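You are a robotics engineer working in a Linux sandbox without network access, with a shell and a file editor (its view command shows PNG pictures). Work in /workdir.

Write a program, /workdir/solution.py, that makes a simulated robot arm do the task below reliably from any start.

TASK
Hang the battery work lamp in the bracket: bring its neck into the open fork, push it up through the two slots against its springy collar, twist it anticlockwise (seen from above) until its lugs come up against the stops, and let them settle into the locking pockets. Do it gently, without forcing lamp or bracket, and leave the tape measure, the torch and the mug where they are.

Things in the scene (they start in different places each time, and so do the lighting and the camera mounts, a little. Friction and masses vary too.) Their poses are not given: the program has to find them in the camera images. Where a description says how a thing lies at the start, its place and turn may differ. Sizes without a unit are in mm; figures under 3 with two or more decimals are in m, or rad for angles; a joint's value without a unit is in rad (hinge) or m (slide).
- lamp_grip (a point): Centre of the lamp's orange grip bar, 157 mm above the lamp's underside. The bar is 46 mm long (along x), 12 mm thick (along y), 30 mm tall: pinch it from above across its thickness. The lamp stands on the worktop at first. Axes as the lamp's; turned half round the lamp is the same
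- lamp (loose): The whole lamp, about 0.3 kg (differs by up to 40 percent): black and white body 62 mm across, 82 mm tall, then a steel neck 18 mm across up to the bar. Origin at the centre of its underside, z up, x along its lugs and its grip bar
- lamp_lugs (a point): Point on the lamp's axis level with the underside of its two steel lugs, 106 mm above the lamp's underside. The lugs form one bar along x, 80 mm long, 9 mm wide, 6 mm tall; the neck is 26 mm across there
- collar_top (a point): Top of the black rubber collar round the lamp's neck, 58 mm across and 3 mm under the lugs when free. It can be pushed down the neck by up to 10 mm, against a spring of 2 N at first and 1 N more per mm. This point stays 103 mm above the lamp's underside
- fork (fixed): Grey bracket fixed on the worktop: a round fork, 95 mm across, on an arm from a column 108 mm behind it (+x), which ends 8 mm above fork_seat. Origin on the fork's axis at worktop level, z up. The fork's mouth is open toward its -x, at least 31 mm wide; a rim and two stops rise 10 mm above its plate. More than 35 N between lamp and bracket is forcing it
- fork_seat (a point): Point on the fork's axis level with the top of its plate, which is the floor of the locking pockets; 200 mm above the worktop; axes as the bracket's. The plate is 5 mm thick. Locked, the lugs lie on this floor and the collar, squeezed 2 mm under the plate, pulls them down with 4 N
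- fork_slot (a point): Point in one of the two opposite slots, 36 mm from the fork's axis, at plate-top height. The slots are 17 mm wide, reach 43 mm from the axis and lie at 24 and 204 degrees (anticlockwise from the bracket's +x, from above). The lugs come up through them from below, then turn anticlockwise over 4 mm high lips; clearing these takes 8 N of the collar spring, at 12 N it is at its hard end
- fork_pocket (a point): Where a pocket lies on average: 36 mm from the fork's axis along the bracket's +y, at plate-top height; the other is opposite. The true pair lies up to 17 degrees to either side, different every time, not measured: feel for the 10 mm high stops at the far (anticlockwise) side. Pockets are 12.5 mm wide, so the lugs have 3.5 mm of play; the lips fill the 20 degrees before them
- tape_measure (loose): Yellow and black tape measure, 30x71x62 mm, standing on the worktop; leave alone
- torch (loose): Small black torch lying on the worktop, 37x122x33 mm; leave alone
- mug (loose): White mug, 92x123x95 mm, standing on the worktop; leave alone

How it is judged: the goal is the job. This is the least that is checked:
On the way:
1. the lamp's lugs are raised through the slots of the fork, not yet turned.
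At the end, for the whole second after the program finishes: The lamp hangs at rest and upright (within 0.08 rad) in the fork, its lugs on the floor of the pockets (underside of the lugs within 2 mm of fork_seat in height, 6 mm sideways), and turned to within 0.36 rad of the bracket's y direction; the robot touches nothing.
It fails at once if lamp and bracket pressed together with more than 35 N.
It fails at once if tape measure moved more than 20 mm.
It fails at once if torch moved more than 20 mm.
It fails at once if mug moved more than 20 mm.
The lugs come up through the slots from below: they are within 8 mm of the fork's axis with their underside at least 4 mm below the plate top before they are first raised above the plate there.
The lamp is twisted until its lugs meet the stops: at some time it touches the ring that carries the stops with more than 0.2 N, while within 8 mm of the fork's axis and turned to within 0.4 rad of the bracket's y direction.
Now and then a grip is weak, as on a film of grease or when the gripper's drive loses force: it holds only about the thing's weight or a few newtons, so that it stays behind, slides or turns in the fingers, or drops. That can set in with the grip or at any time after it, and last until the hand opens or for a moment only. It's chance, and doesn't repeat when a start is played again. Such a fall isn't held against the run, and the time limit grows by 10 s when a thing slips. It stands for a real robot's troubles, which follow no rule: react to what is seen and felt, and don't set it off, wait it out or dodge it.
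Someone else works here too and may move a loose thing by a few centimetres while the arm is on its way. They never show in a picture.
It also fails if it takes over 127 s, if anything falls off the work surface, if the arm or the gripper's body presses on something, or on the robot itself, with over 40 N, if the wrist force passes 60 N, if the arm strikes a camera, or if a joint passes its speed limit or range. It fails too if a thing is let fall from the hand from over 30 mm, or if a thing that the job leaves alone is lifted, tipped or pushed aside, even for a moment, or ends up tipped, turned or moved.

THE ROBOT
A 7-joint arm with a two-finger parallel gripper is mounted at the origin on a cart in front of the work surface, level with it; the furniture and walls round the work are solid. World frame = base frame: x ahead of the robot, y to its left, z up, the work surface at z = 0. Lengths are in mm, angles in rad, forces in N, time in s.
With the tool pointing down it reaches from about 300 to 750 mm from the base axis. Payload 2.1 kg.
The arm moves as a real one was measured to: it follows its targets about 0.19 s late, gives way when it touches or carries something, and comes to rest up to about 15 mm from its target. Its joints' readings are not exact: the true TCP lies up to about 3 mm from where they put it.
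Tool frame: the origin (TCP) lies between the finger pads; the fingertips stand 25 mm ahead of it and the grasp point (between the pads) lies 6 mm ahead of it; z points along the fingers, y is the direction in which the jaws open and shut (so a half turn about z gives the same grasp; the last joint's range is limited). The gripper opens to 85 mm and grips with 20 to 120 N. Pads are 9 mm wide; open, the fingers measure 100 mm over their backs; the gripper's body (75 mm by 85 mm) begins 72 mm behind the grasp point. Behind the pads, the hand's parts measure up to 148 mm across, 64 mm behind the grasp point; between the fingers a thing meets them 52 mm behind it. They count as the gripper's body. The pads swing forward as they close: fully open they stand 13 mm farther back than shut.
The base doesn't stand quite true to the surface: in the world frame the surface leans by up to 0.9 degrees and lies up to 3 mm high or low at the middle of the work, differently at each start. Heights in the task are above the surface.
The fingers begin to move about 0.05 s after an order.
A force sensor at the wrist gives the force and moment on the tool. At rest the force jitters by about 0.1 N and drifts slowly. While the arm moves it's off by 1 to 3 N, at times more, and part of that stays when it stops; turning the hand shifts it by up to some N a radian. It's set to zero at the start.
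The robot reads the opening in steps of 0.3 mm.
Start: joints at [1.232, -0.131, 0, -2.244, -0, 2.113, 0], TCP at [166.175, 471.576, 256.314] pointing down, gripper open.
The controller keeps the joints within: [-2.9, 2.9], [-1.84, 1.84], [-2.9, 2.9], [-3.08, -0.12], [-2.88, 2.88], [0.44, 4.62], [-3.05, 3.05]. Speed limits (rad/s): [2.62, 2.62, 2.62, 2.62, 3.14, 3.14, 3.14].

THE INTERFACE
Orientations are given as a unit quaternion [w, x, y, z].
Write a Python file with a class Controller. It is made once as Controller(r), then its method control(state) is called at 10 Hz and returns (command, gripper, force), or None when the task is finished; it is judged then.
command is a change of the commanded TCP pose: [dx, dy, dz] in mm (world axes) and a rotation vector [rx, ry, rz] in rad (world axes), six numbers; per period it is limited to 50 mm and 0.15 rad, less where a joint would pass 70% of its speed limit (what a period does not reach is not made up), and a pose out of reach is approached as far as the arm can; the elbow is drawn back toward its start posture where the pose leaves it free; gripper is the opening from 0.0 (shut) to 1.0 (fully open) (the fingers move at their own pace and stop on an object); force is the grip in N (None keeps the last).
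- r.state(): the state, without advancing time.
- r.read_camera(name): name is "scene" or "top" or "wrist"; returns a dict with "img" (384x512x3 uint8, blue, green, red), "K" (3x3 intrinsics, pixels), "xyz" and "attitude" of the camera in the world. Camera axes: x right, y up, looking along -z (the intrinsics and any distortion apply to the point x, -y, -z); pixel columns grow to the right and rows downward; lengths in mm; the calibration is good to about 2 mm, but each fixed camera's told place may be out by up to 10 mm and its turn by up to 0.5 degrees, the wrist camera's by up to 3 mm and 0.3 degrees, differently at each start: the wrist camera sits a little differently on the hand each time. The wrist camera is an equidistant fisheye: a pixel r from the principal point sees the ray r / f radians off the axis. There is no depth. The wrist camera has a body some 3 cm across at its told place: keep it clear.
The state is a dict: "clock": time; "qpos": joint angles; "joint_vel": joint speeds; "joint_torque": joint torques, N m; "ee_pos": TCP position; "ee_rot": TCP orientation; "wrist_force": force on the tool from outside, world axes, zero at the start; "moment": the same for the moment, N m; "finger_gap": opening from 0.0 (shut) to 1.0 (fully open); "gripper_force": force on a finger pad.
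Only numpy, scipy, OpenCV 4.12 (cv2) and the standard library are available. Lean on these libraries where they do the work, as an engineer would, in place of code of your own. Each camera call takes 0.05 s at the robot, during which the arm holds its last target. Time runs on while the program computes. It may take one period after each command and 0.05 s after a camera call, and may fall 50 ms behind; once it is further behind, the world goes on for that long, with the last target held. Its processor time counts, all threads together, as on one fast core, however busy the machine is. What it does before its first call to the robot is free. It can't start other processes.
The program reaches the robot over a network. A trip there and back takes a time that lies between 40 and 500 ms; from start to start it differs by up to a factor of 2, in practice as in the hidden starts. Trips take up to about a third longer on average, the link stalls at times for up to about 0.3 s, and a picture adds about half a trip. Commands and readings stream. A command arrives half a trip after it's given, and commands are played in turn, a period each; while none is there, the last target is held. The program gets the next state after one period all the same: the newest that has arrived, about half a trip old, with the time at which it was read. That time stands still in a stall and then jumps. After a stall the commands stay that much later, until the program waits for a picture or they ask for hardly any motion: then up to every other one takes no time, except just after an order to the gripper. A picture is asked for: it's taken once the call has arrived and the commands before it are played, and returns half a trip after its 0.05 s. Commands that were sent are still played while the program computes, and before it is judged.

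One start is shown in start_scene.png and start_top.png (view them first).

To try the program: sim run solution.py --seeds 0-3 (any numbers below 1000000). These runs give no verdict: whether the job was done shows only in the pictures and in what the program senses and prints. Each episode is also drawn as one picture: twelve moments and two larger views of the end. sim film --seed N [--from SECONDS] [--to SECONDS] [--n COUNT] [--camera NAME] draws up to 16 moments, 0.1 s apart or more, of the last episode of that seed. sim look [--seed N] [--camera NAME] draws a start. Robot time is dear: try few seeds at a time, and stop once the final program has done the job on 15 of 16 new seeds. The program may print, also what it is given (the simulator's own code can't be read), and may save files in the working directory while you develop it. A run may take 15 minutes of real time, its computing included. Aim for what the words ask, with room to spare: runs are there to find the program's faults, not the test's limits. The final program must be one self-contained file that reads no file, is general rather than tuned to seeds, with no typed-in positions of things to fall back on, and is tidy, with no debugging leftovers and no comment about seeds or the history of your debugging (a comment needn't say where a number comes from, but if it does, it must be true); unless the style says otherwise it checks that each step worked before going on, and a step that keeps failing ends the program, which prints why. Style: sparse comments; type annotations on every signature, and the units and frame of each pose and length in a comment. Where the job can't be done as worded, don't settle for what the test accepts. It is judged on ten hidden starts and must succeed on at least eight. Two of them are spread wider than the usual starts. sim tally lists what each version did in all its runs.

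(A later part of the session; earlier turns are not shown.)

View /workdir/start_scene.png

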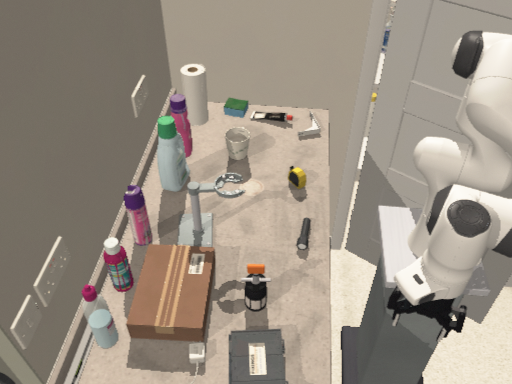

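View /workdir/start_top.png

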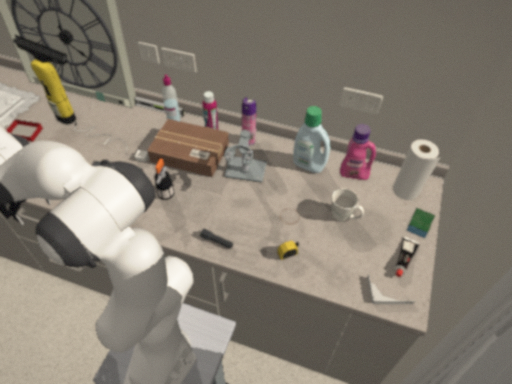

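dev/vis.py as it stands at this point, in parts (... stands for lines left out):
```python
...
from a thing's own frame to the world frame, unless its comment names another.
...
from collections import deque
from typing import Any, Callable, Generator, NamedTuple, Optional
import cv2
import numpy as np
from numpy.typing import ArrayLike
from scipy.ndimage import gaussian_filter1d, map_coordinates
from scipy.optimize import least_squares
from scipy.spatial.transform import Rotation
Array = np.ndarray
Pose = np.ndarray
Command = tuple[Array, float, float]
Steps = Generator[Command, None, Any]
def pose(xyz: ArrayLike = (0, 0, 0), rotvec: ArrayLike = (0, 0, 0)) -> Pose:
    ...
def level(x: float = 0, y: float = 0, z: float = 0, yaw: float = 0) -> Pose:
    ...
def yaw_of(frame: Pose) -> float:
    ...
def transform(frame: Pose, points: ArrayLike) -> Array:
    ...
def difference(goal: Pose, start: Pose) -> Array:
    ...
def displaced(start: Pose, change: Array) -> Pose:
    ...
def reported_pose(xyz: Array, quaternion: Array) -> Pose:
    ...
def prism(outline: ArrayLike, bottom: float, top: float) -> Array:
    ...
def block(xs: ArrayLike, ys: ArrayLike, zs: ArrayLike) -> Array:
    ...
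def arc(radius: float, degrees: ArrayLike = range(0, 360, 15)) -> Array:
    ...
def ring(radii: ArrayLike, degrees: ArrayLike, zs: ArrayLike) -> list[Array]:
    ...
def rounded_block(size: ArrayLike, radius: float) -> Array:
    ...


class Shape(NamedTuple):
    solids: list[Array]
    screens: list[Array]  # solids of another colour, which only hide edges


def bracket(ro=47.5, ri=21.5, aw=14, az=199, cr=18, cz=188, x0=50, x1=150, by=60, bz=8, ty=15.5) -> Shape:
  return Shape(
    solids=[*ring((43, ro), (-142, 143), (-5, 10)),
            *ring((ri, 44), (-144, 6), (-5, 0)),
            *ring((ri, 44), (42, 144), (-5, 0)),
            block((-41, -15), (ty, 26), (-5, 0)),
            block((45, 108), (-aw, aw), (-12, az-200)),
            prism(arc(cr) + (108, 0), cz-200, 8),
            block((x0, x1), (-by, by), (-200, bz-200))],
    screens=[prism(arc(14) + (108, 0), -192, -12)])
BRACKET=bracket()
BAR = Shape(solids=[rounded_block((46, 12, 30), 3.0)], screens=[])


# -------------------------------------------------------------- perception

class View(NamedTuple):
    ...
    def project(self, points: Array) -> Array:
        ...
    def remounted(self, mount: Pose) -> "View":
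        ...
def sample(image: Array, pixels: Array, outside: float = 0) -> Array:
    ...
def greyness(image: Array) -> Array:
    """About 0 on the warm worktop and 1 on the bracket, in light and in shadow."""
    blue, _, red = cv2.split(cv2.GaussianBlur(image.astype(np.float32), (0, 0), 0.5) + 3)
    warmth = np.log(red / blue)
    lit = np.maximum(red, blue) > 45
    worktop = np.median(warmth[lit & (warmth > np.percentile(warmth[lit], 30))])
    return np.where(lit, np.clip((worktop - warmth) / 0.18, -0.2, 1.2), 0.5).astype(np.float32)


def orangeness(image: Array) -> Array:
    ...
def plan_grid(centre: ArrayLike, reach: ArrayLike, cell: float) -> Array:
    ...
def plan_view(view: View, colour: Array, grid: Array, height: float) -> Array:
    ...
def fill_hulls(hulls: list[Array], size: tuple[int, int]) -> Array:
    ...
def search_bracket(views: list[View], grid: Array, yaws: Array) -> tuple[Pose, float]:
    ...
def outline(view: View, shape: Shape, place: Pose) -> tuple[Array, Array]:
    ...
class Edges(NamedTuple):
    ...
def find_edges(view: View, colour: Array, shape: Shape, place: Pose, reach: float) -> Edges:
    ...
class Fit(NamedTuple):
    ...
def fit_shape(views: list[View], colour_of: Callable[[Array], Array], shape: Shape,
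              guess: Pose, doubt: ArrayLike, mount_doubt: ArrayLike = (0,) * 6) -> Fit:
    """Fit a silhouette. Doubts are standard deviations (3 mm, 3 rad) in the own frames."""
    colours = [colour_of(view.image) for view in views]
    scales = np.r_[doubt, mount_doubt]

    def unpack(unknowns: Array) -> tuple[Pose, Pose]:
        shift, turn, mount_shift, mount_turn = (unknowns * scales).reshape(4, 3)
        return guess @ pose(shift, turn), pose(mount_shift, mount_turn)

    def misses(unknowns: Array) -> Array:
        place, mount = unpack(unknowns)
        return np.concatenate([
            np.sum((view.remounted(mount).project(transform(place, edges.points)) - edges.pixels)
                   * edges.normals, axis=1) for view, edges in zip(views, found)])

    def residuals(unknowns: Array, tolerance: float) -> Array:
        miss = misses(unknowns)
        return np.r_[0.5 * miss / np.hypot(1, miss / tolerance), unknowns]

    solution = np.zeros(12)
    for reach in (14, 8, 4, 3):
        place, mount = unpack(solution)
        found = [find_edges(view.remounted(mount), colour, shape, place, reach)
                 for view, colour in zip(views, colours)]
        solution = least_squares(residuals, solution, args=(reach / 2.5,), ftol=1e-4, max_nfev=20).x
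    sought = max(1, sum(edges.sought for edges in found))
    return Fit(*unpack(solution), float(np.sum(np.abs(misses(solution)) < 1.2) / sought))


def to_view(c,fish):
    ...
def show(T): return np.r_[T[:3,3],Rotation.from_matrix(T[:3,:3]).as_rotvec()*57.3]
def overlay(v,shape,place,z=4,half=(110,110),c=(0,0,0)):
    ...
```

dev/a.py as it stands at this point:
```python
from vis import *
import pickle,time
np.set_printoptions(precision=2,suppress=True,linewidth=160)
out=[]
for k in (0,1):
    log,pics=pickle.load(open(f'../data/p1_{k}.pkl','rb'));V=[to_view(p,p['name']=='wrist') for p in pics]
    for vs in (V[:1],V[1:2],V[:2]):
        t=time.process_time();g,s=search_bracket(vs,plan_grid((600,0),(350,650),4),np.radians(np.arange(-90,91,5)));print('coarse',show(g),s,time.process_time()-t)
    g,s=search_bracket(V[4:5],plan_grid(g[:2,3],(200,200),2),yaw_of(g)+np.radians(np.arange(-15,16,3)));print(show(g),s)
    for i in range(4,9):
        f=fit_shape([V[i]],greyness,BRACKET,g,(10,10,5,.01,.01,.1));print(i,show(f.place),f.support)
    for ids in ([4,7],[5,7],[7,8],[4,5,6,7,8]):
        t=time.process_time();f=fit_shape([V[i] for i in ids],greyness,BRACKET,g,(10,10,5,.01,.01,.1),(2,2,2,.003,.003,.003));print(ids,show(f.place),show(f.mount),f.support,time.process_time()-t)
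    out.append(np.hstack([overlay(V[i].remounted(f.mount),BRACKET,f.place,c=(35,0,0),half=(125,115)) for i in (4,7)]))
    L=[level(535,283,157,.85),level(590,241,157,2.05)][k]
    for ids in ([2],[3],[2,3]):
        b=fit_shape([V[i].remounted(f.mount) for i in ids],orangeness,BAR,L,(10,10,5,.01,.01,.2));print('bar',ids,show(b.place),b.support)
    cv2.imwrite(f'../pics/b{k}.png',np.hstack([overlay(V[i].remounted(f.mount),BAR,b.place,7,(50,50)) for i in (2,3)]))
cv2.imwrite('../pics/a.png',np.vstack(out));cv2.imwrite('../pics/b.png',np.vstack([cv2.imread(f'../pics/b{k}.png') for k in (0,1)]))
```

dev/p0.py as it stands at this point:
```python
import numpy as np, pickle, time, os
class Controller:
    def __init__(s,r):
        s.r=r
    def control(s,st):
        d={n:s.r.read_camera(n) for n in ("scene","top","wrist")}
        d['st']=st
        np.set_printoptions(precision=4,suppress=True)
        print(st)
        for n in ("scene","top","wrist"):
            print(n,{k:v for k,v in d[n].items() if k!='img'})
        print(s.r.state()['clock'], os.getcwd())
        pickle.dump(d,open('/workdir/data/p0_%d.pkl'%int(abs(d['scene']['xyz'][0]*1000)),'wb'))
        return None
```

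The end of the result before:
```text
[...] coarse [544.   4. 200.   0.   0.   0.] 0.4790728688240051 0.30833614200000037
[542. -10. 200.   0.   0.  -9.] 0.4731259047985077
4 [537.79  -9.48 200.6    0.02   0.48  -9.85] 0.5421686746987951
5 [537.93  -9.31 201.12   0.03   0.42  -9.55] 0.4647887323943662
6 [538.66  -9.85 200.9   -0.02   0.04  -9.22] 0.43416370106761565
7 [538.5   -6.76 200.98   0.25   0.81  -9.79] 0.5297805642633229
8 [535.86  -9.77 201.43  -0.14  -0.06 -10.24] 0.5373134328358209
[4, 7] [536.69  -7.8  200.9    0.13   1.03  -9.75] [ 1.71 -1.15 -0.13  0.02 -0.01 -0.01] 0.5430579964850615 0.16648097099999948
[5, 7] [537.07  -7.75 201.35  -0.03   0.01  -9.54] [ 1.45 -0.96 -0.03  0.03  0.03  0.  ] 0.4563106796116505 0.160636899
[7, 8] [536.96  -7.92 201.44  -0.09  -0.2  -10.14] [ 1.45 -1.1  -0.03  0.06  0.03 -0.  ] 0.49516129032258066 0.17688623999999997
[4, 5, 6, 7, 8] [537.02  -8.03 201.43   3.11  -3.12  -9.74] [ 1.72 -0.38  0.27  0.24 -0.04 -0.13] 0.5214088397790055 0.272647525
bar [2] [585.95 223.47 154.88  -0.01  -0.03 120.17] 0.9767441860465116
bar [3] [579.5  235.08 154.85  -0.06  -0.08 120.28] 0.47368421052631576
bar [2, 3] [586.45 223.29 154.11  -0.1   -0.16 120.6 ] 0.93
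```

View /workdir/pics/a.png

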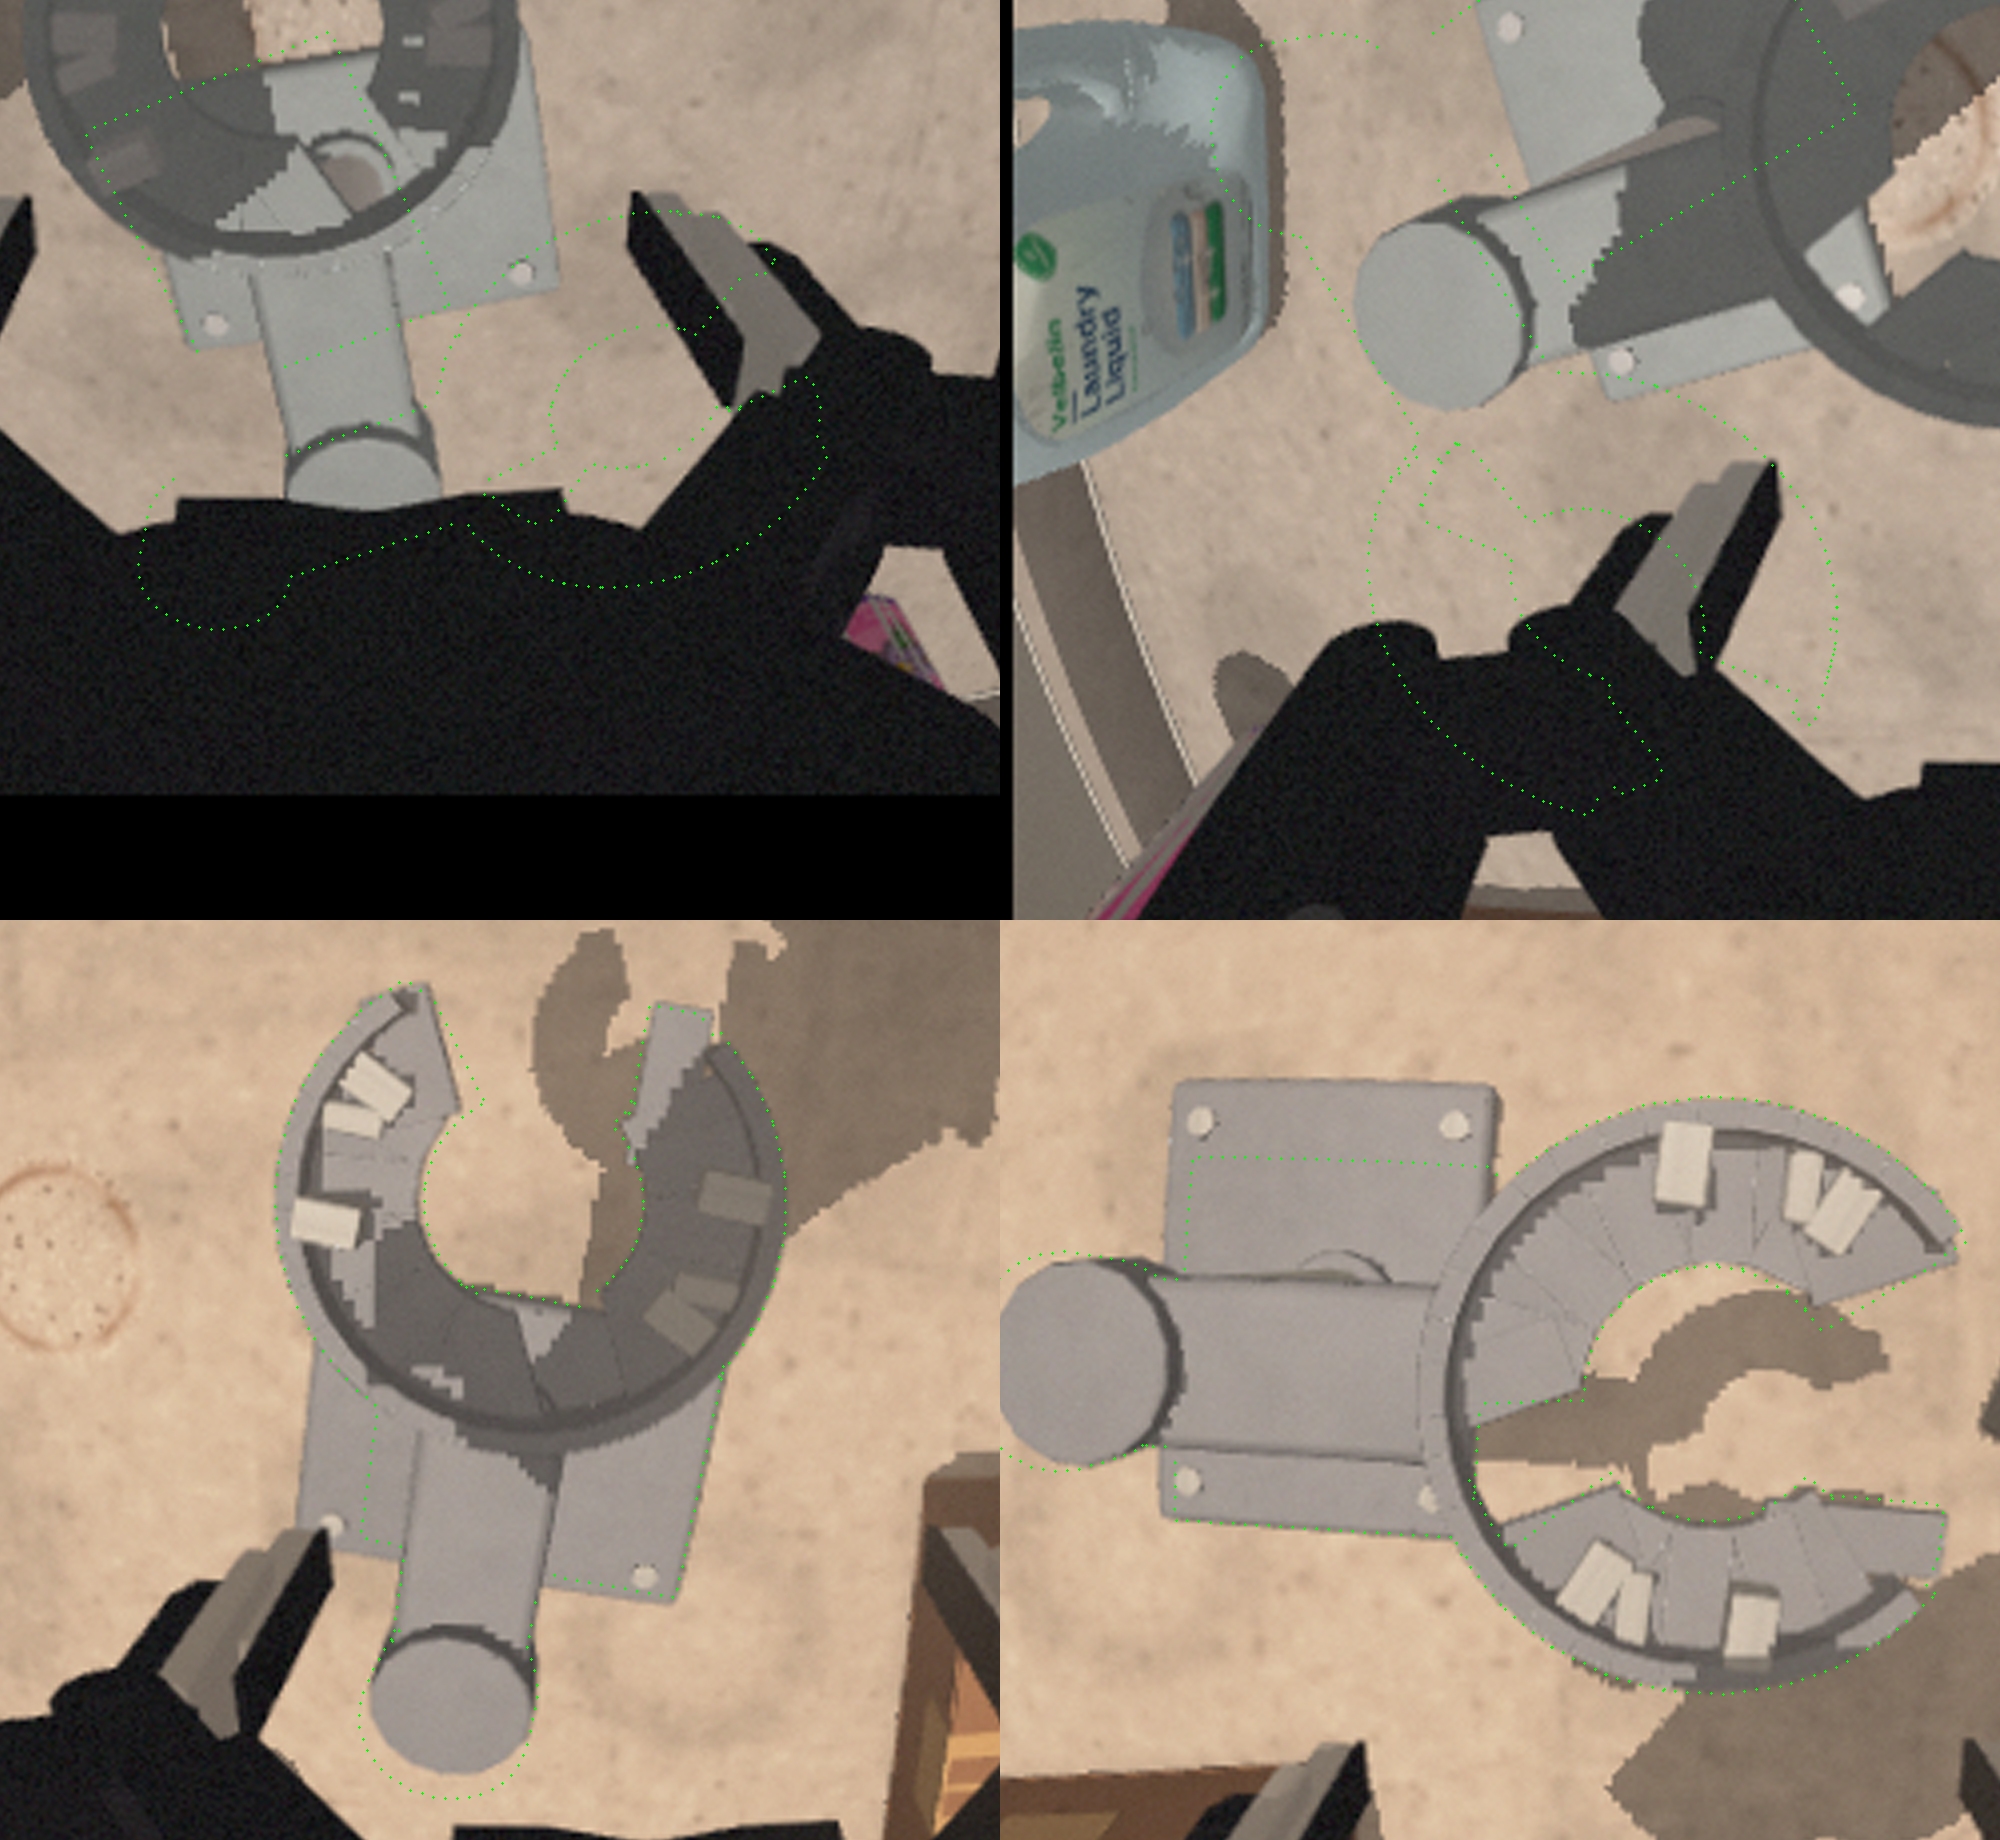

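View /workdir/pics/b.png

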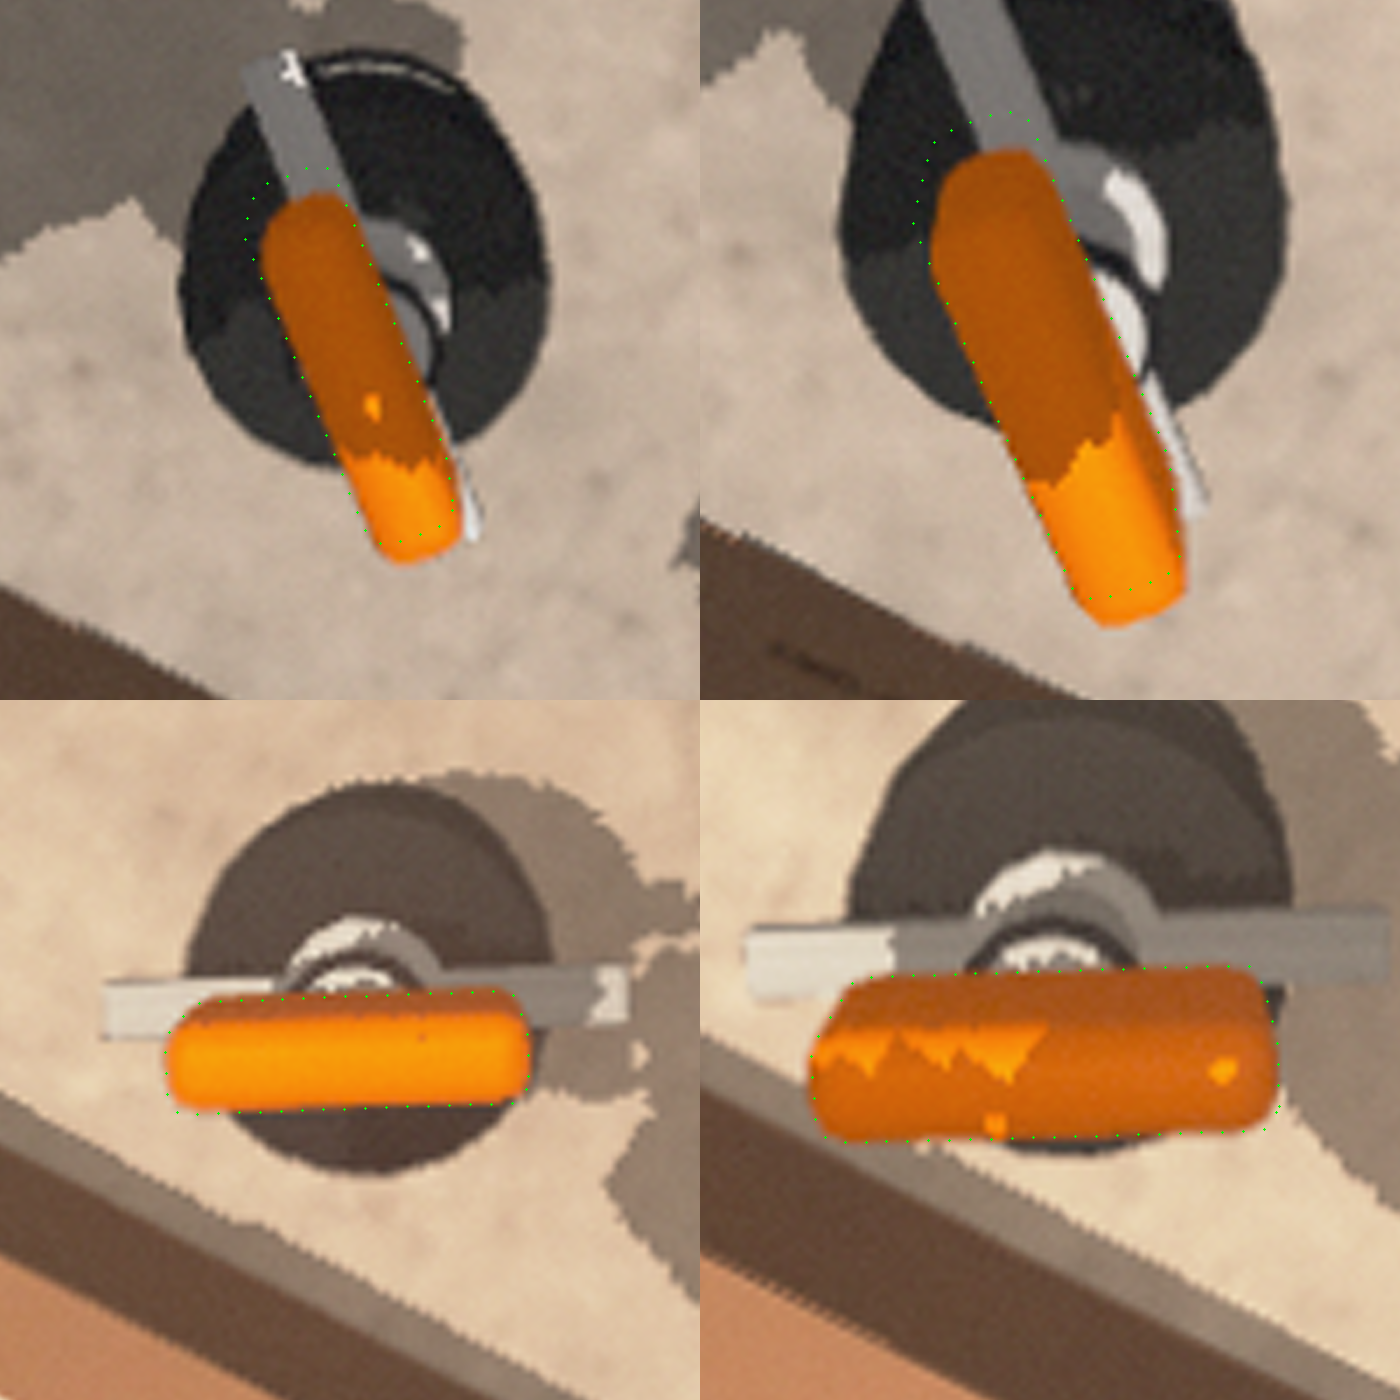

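```bash
cd /workdir/dev; python3 - <<'E'
s=open('vis.py').read()
a=s.index('def bracket(');b=s.index('BRACKET=bracket()')
s=s[:a]+'''def bracket(ri=21.5, aw=14, az=199, cr=17, cz=188, x0=53, x1=158, by=70, bz=8, ty=15.5,tx=-41,cx=108,ab=-12,ro=47.5) -> Shape:
  return Shape(
    solids=[*ring((43, ro), (-141, 142), (-5, 10)),
            *ring((ri, 44), (-132, 6), (-5, 0)),
            *ring((ri, 44), (42, 140), (-5, 0)),
            prism([(-16, -16.5), (-38, -26.5), (-29, -33)], -5, 0),
            prism([(22, 1), (42, 9.5), (43, 2)], -5, 0),
            block((tx, -15), (ty, 26), (-5, 0)),
            block((45, 108), (-aw, aw), (ab, az-200)),
            prism(arc(cr) + (cx, 0), cz-200, 8),
            block((x0, x1), (-by, by), (-200, bz-200))],
    screens=[prism(arc(14) + (108, 0), -192, -12)])
'''+s[b:]
s=s.replace("np.clip((worktop - warmth) / 0.18, -0.2, 1.2), 0.5)","np.interp(worktop - warmth, (-0.04, 0.22, 0.28, 0.38), (-0.2, 1.2, 1.2, 0)), 0.5)")
s=s.replace("0.5 * miss / np.hypot(1, miss / tolerance)","0.5 * miss / np.sqrt(np.hypot(1, miss / tolerance))").replace("reach / 2.5","reach / 6").replace("(14, 8, 4, 3)","(12, 8, 4, 2)")
open('vis.py','w').write(s)
E
cat > dims.py <<'E'
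from vis import *
import pickle,inspect
np.set_printoptions(precision=2,suppress=True,linewidth=160)
P={k:v.default for k,v in inspect.signature(bracket).parameters.items()}
VV=[[to_view(p,1) for p in pickle.load(open(f'../data/p1_{k}.pkl','rb'))[1][4:9]] for k in (0,1)]
CC=[[greyness(v.image) for v in V] for V in VV]
G=[level(545,-224,200,.17),level(537,-8,201,-.17)]
for it in range(5):
    F=[fit_shape(V,greyness,bracket(**P),g,(10,10,5,.004+.002*it,.004+.002*it,.1),(2,2,2,.003,.003,.003)) for V,g in zip(VV,G)]
    for f in F: print(show(f.place),show(f.mount),f.support)
    def cost(P):
        sh=bracket(**P);m=[]
        for V,C,f in zip(VV,CC,F):
            for v,c in zip(V,C):
                v=v.remounted(f.mount);e=find_edges(v,c,sh,f.place,4);m.append(((v.project(transform(f.place,e.points))-e.pixels)*e.normals).sum(1))
        return np.mean(np.minimum(np.abs(np.concatenate(m)),3))
    for k in P:
        if k in('cx','ro'): continue
        d=np.array([0,-1,1,-.4,.4,-2,2])*(1.5 if it<2 else .4);P[k]=round(P[k]+d[np.argmin([cost({**P,k:P[k]+x})+abs(x)*.0005 for x in d])],2)
    print({k:float(v) for k,v in P.items()},cost(P))
cv2.imwrite('../pics/a.png',np.vstack([np.hstack([overlay(V[i].remounted(f.mount),bracket(**P),f.place,3,c=(35,0,0),half=(130,115)) for i in (0,3)]) for V,f in zip(VV,F)]))
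E
OMP_NUM_THREADS=1 python3 dims.py
cd ..; for s in 4 5 6 7 8 9 10 11 12 13 14 15; do sim look --seed $s >/dev/null; done; python3 -c "
import cv2,numpy as np
im=[cv2.imread(f'pics/look_{i}.png')[40:,40:400] for i in range(5,17)]
cv2.imwrite('pics/b.png',np.vstack([np.hstack(im[i:i+4]) for i in (0,4,8)]))"
```

View /workdir/pics/a.png

View /workdir/pics/b.png

```text
[ 541.14 -225.24  202.77    0.42   -0.89   10.61] [-0.12 -0.37  0.64  0.45 -0.21 -0.16] 0.47860768672951415
[537.05  -8.04 201.54   0.29  -0.97  -9.58] [ 1.49 -0.04  0.15  0.36  0.02 -0.08] 0.5203308063404548
{'ri': 22.1, 'aw': 14.6, 'az': 199.0, 'cr': 17.6, 'cz': 185.0, 'x0': 56.0, 'x1': 155.0, 'by': 73.0, 'bz': 5.0, 'ty': 16.1, 'tx': -41.6, 'cx': 108.0, 'ab': -12.0, 'ro': 47.5} 0.9095514950166103
[ 540.92 -225.34  202.5     0.56   -1.01   10.56] [-0.76 -1.43  0.18  0.15 -0.03 -0.14] 0.622478386167147
[536.87  -8.   201.19  -0.12  -0.92  -9.62] [ 1.31 -0.93 -0.09  0.11  0.09 -0.1 ] 0.6257545271629779
{'ri': 22.1, 'aw': 14.6, 'az': 199.0, 'cr': 17.6, 'cz': 183.5, 'x0': 59.0, 'x1': 154.4, 'by': 74.5, 'bz': 6.5, 'ty': 16.7, 'tx': -41.6, 'cx': 108.0, 'ab': -12.0, 'ro': 47.5} 0.6596953478797853
[ 540.87 -225.41  202.17    0.41   -1.28   10.6 ] [-1.1  -1.57  0.12  0.13  0.07 -0.13] 0.7253774263120057
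[536.79  -8.09 200.83  -0.26  -0.52  -9.57] [ 1.4  -1.1  -0.16  0.08  0.06 -0.13] 0.7543978349120433
{'ri': 22.26, 'aw': 14.6, 'az': 198.84, 'cr': 17.44, 'cz': 183.34, 'x0': 59.4, 'x1': 153.6, 'by': 74.66, 'bz': 6.1, 'ty': 16.86, 'tx': -41.6, 'cx': 108.0, 'ab': -11.84, 'ro': 47.5} 0.5401411374014116
[ 540.84 -225.45  202.12    0.44   -1.24   10.59] [-1.19 -1.65  0.04  0.11  0.09 -0.12] 0.7257717157214645
[536.73  -8.1  200.69  -0.26  -0.46  -9.57] [ 1.42 -1.15 -0.18  0.08  0.06 -0.14] 0.762550881953867
{'ri': 22.26, 'aw': 14.6, 'az': 198.68, 'cr': 17.44, 'cz': 182.94, 'x0': 59.8, 'x1': 154.4, 'by': 74.82, 'bz': 5.7, 'ty': 16.86, 'tx': -41.6, 'cx': 108.0, 'ab': -12.64, 'ro': 47.5} 0.5353552139592861
[ 540.81 -225.46  202.13    0.46   -1.16   10.57] [-1.22 -1.69  0.02  0.11  0.1  -0.12] 0.7316546762589928
[536.72  -8.1  200.65  -0.25  -0.35  -9.58] [ 1.42 -1.13 -0.17  0.09  0.06 -0.14] 0.763550135501355
{'ri': 22.42, 'aw': 14.76, 'az': 198.28, 'cr': 17.44, 'cz': 182.54, 'x0': 59.96, 'x1': 154.56, 'by': 74.82, 'bz': 5.7, 'ty': 16.86, 'tx': -41.6, 'cx': 108.0, 'ab': -12.48, 'ro': 47.5} 0.5229875518672201
```

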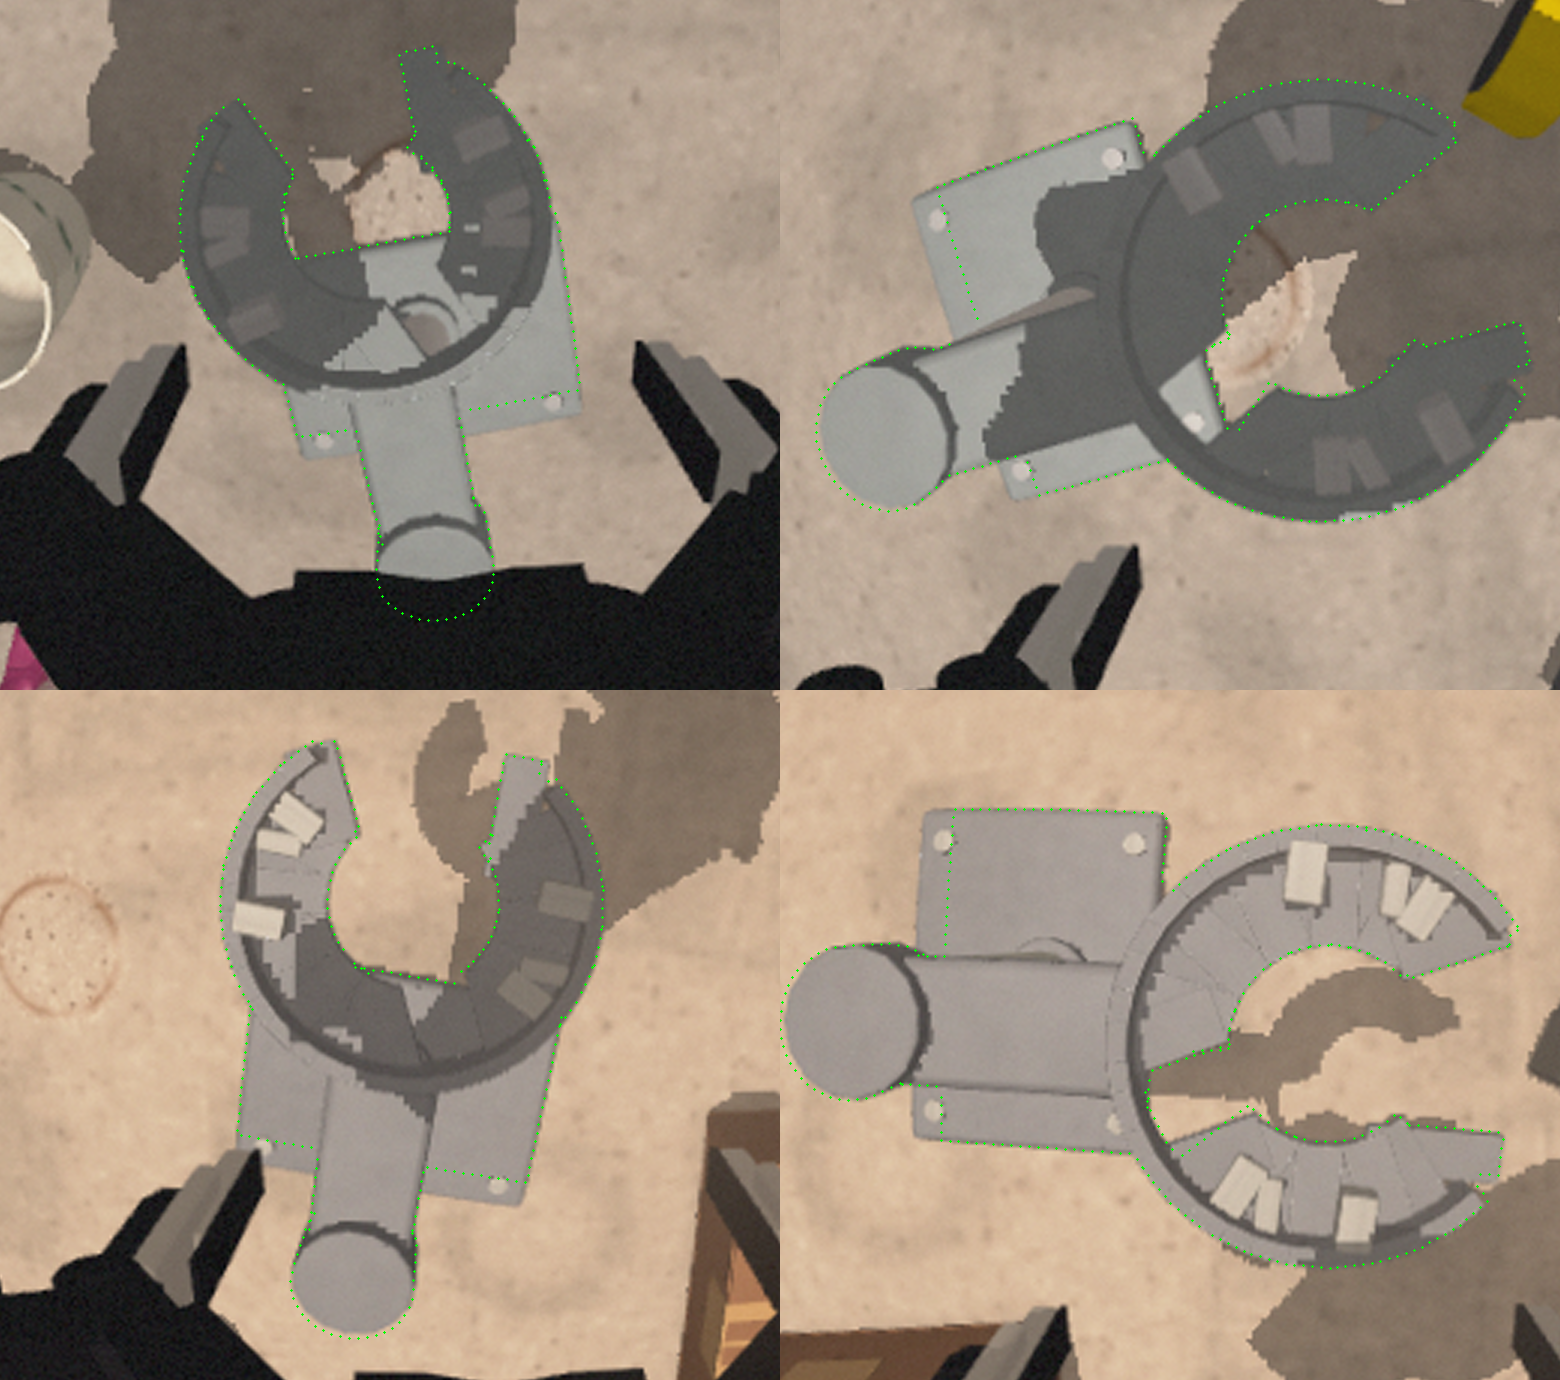

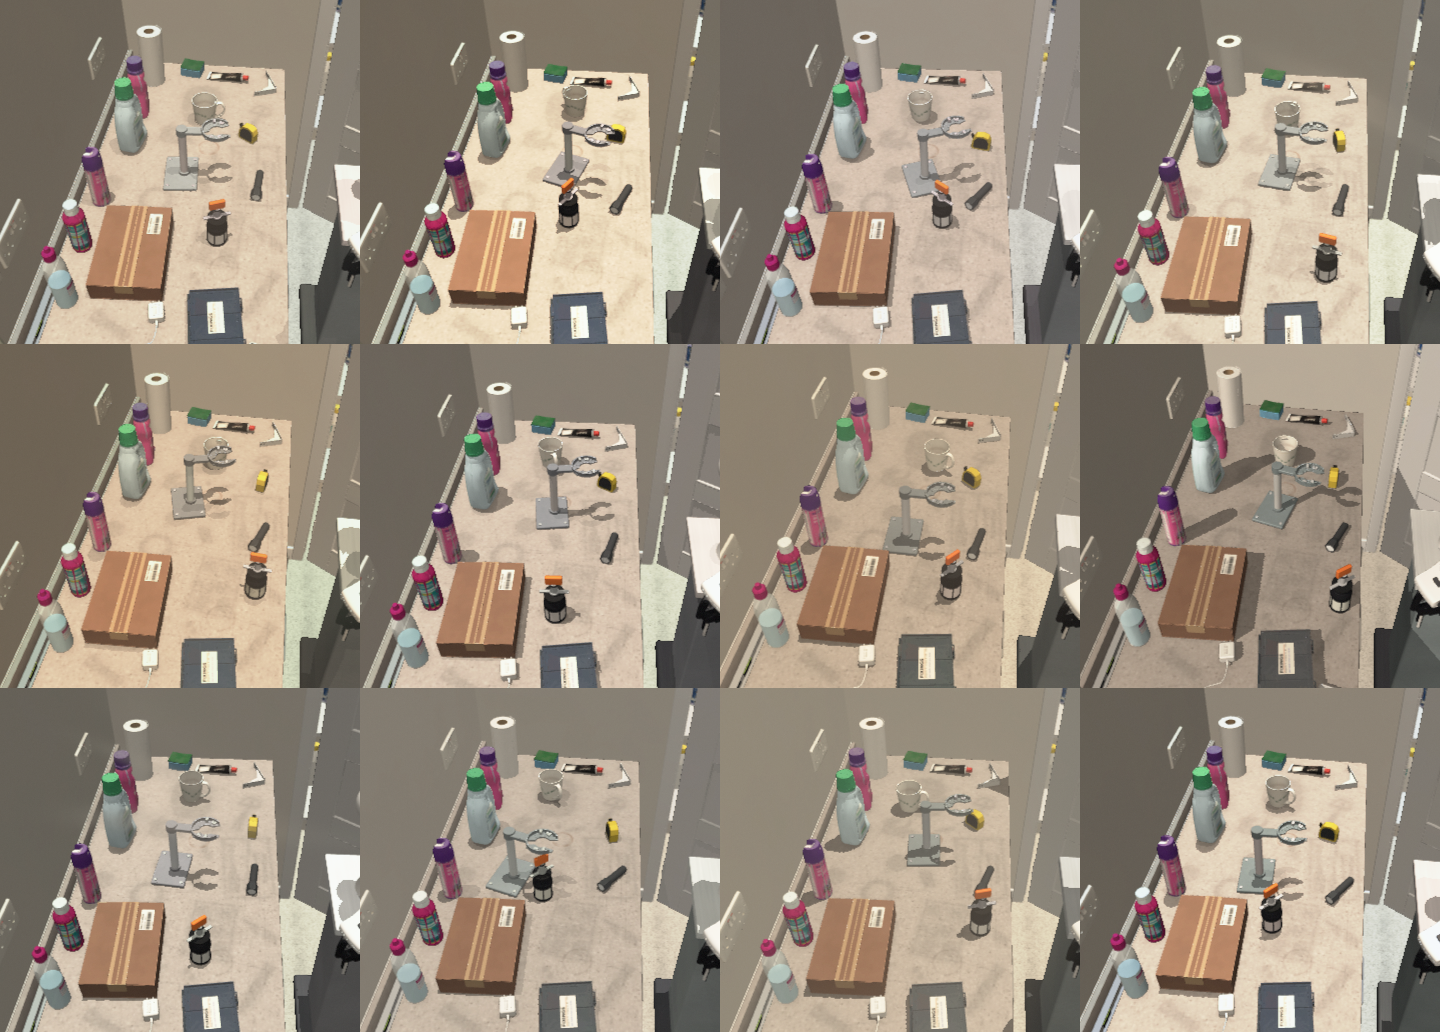

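```bash
cd /workdir; cat > dev/p0.py <<'E'
import pickle
class Controller:
    def __init__(s,r): s.r=r
    def control(s,st):
        d={n:s.r.read_camera(n) for n in ("scene","top")}
        k=int(abs(d['scene']['xyz'][0]*1000));print(k)
        pickle.dump(d,open('/workdir/data/p0_%d.pkl'%k,'wb'))
E
sim run dev/p0.py --seeds 2-15 | grep -v -e peaks -e printed -e drawn | paste - - ; cd dev
sed -i 's/^def bracket(.*/def bracket(ri=22.3, aw=14.6, az=199, cr=17.2, cz=184, x0=60, x1=168, by=75, bz=6, ty=16.8,tx=-41.6,cx=108,ab=-12,ro=47.5) -> Shape:/' vis.py; sed -i "s/if k in('cx','ro'): continue/if k in('cx',): continue/" dims.py; OMP_NUM_THREADS=1 python3 dims.py
cat > coarse.py <<'E'
from vis import *
import pickle,glob
np.set_printoptions(precision=2,suppress=True,linewidth=160)
out=[]
for fn in sorted(glob.glob('../data/p0_*')):
    d=pickle.load(open(fn,'rb'));V=[to_view(d[n],False) for n in('scene','top')];l=fn[-10:-4]
    for vs in (V[:1],V[1:],V):
        g,s=search_bracket(vs,plan_grid((550,0),(280,600),4),np.radians(np.arange(-90,91,6)));l+=' %s %.2f |'%(show(g)[[0,1,5]].round(),s)
    print(l)
    out.append(np.hstack([np.dstack([np.clip(greyness(v.image)*180+40,0,255)]*2+[np.clip(greyness(v.image)*180+40+255*orangeness(v.image),0,255)])[80:330,120:370] for v in V]))
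cv2.imwrite('../pics/b.png',np.vstack([np.hstack(out[i:i+4]) for i in (0,4,8,12)]))
E
OMP_NUM_THREADS=1 python3 coarse.py
```

View /workdir/pics/b.png

```text
seed 2: ran (2.02 s)	    426652
seed 3: ran (2.14 s)	    422970
seed 4: ran (2.33 s)	    457299
seed 5: ran (2.53 s)	    444873
seed 6: ran (2.16 s)	    467291
seed 7: ran (2.31 s)	    412451
seed 8: ran (2.28 s)	    429399
seed 9: ran (2.49 s)	    441647
seed 10: ran (2.33 s)	    434539
seed 11: ran (2.18 s)	    415367
seed 12: ran (2.3 s)	    439605
seed 13: ran (2.48 s)	    448555
seed 14: ran (2.28 s)	    432080
seed 15: ran (2.17 s)	    412666
14 run	
[ 540.97 -225.37  202.17    0.24   -0.87   10.62] [-0.89 -1.06  0.29  0.28  0.01 -0.14] 0.803584229390681
[536.76  -8.1  200.71  -0.2   -0.34  -9.63] [ 1.24 -1.02 -0.14  0.12  0.11 -0.12] 0.8415707515233581
{'ri': 22.3, 'aw': 14.6, 'az': 199.0, 'cr': 17.2, 'cz': 181.0, 'x0': 60.0, 'x1': 169.5, 'by': 75.0, 'bz': 5.4, 'ty': 16.8, 'tx': -41.6, 'cx': 108.0, 'ab': -12.0, 'ro': 47.5} 0.5202871174914994
[ 540.88 -225.42  202.08    0.38   -1.02   10.6 ] [-1.21 -1.48  0.17  0.17  0.1  -0.12] 0.8186379928315413
[536.73  -8.11 200.61  -0.23  -0.27  -9.6 ] [ 1.33 -1.08 -0.16  0.1   0.08 -0.13] 0.8498316498316498
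{'ri': 22.3, 'aw': 14.6, 'az': 199.0, 'cr': 17.2, 'cz': 181.0, 'x0': 60.6, 'x1': 169.5, 'by': 75.0, 'bz': 5.4, 'ty': 16.8, 'tx': -41.6, 'cx': 108.0, 'ab': -12.6, 'ro': 47.5} 0.49421112372304277
[ 540.83 -225.43  202.17    0.42   -0.98   10.58] [-1.26 -1.57  0.1   0.14  0.12 -0.11] 0.8187679083094556
[536.71  -8.1  200.65  -0.23  -0.22  -9.6 ] [ 1.34 -1.11 -0.14  0.1   0.08 -0.14] 0.8489548213081591
{'ri': 22.3, 'aw': 14.6, 'az': 199.0, 'cr': 17.04, 'cz': 180.84, 'x0': 60.6, 'x1': 169.9, 'by': 75.0, 'bz': 5.0, 'ty': 16.8, 'tx': -41.6, 'cx': 108.0, 'ab': -12.6, 'ro': 47.5} 0.4807590132827334
[ 540.81 -225.44  202.16    0.43   -1.     10.57] [-1.32 -1.63  0.09  0.12  0.13 -0.11] 0.8236559139784946
[536.71  -8.09 200.69  -0.23  -0.19  -9.6 ] [ 1.36 -1.08 -0.13  0.1   0.08 -0.14] 0.8566599053414469
{'ri': 22.3, 'aw': 14.6, 'az': 199.0, 'cr': 17.04, 'cz': 180.84, 'x0': 60.6, 'x1': 170.06, 'by': 75.0, 'bz': 5.0, 'ty': 16.8, 'tx': -41.6, 'cx': 108.0, 'ab': -12.6, 'ro': 47.5} 0.4754085898897762
[ 540.81 -225.45  202.14    0.44   -0.99   10.57] [-1.33 -1.65  0.08  0.12  0.13 -0.11] 0.8220946915351507
[536.71  -8.09 200.68  -0.23  -0.17  -9.61] [ 1.36 -1.07 -0.13  0.11  0.08 -0.14] 0.8533783783783784
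{'ri': 22.3, 'aw': 14.6, 'az': 199.0, 'cr': 17.04, 'cz': 180.68, 'x0': 60.6, 'x1': 170.06, 'by': 75.0, 'bz': 5.16, 'ty': 16.8, 'tx': -41.6, 'cx': 108.0, 'ab': -12.6, 'ro': 47.5} 0.47540858988977636
412451 [486. 532. -84.] 0.60 | [ 506. -104.   -6.] 0.49 | [490. -96. -12.] 0.41 |
412666 [538.  -8.   0.] 0.70 | [550. -12.   0.] 0.51 | [542.  -8.   0.] 0.55 |
415367 [494. -68. -12.] 0.70 | [482. -68. -12.] 0.65 | [490. -60. -18.] 0.62 |
422970 [626. -60. -18.] 0.51 | [618. -64. -18.] 0.46 | [622. -60. -18.] 0.47 |
426652 [474. -96.   6.] 0.66 | [ 494. -124.    6.] 0.47 | [474. -92.   0.] 0.38 |
429399 [ 566. -188.   12.] 0.51 | [ 558. -192.   18.] 0.46 | [ 566. -192.   18.] 0.45 |
432080 [ 498. -136.    6.] 0.49 | [ 494. -140.    6.] 0.49 | [ 498. -136.    6.] 0.48 |
434539 [526.  24.   0.] 0.57 | [530.  20.   0.] 0.50 | [530.  24.   0.] 0.50 |
436043 [ 530. -216.   12.] 0.53 | [ 554. -224.   12.] 0.40 | [ 534. -220.   12.] 0.37 |
439605 [554. -48.  -6.] 0.48 | [558. -40.  -6.] 0.47 | [558. -44.  -6.] 0.44 |
441647 [ 494. -140.    6.] 0.66 | [ 514. -156.    6.] 0.53 | [ 498. -148.    6.] 0.45 |
444873 [498. -76. -18.] 0.48 | [486. -76. -18.] 0.61 | [490. -76. -18.] 0.50 |
448555 [622.  24. -18.] 0.63 | [642.  32. -18.] 0.48 | [622.  28. -18.] 0.44 |
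457299 [554. -76.   6.] 0.58 | [542. -76.   6.] 0.51 | [550. -76.   6.] 0.51 |
467291 [ 502. -104.   18.] 0.58 | [494. -96.  18.] 0.44 | [ 502. -100.   18.] 0.46 |
468242 [546.   4.  -6.] 0.76 | [530.   0.  -6.] 0.64 | [542.   4.  -6.] 0.62 |
[ WARN:0@12.065] global loadsave.cpp:1063 imwrite_ Unsupported depth image for selected encoder is fallbacked to CV_8U.
```

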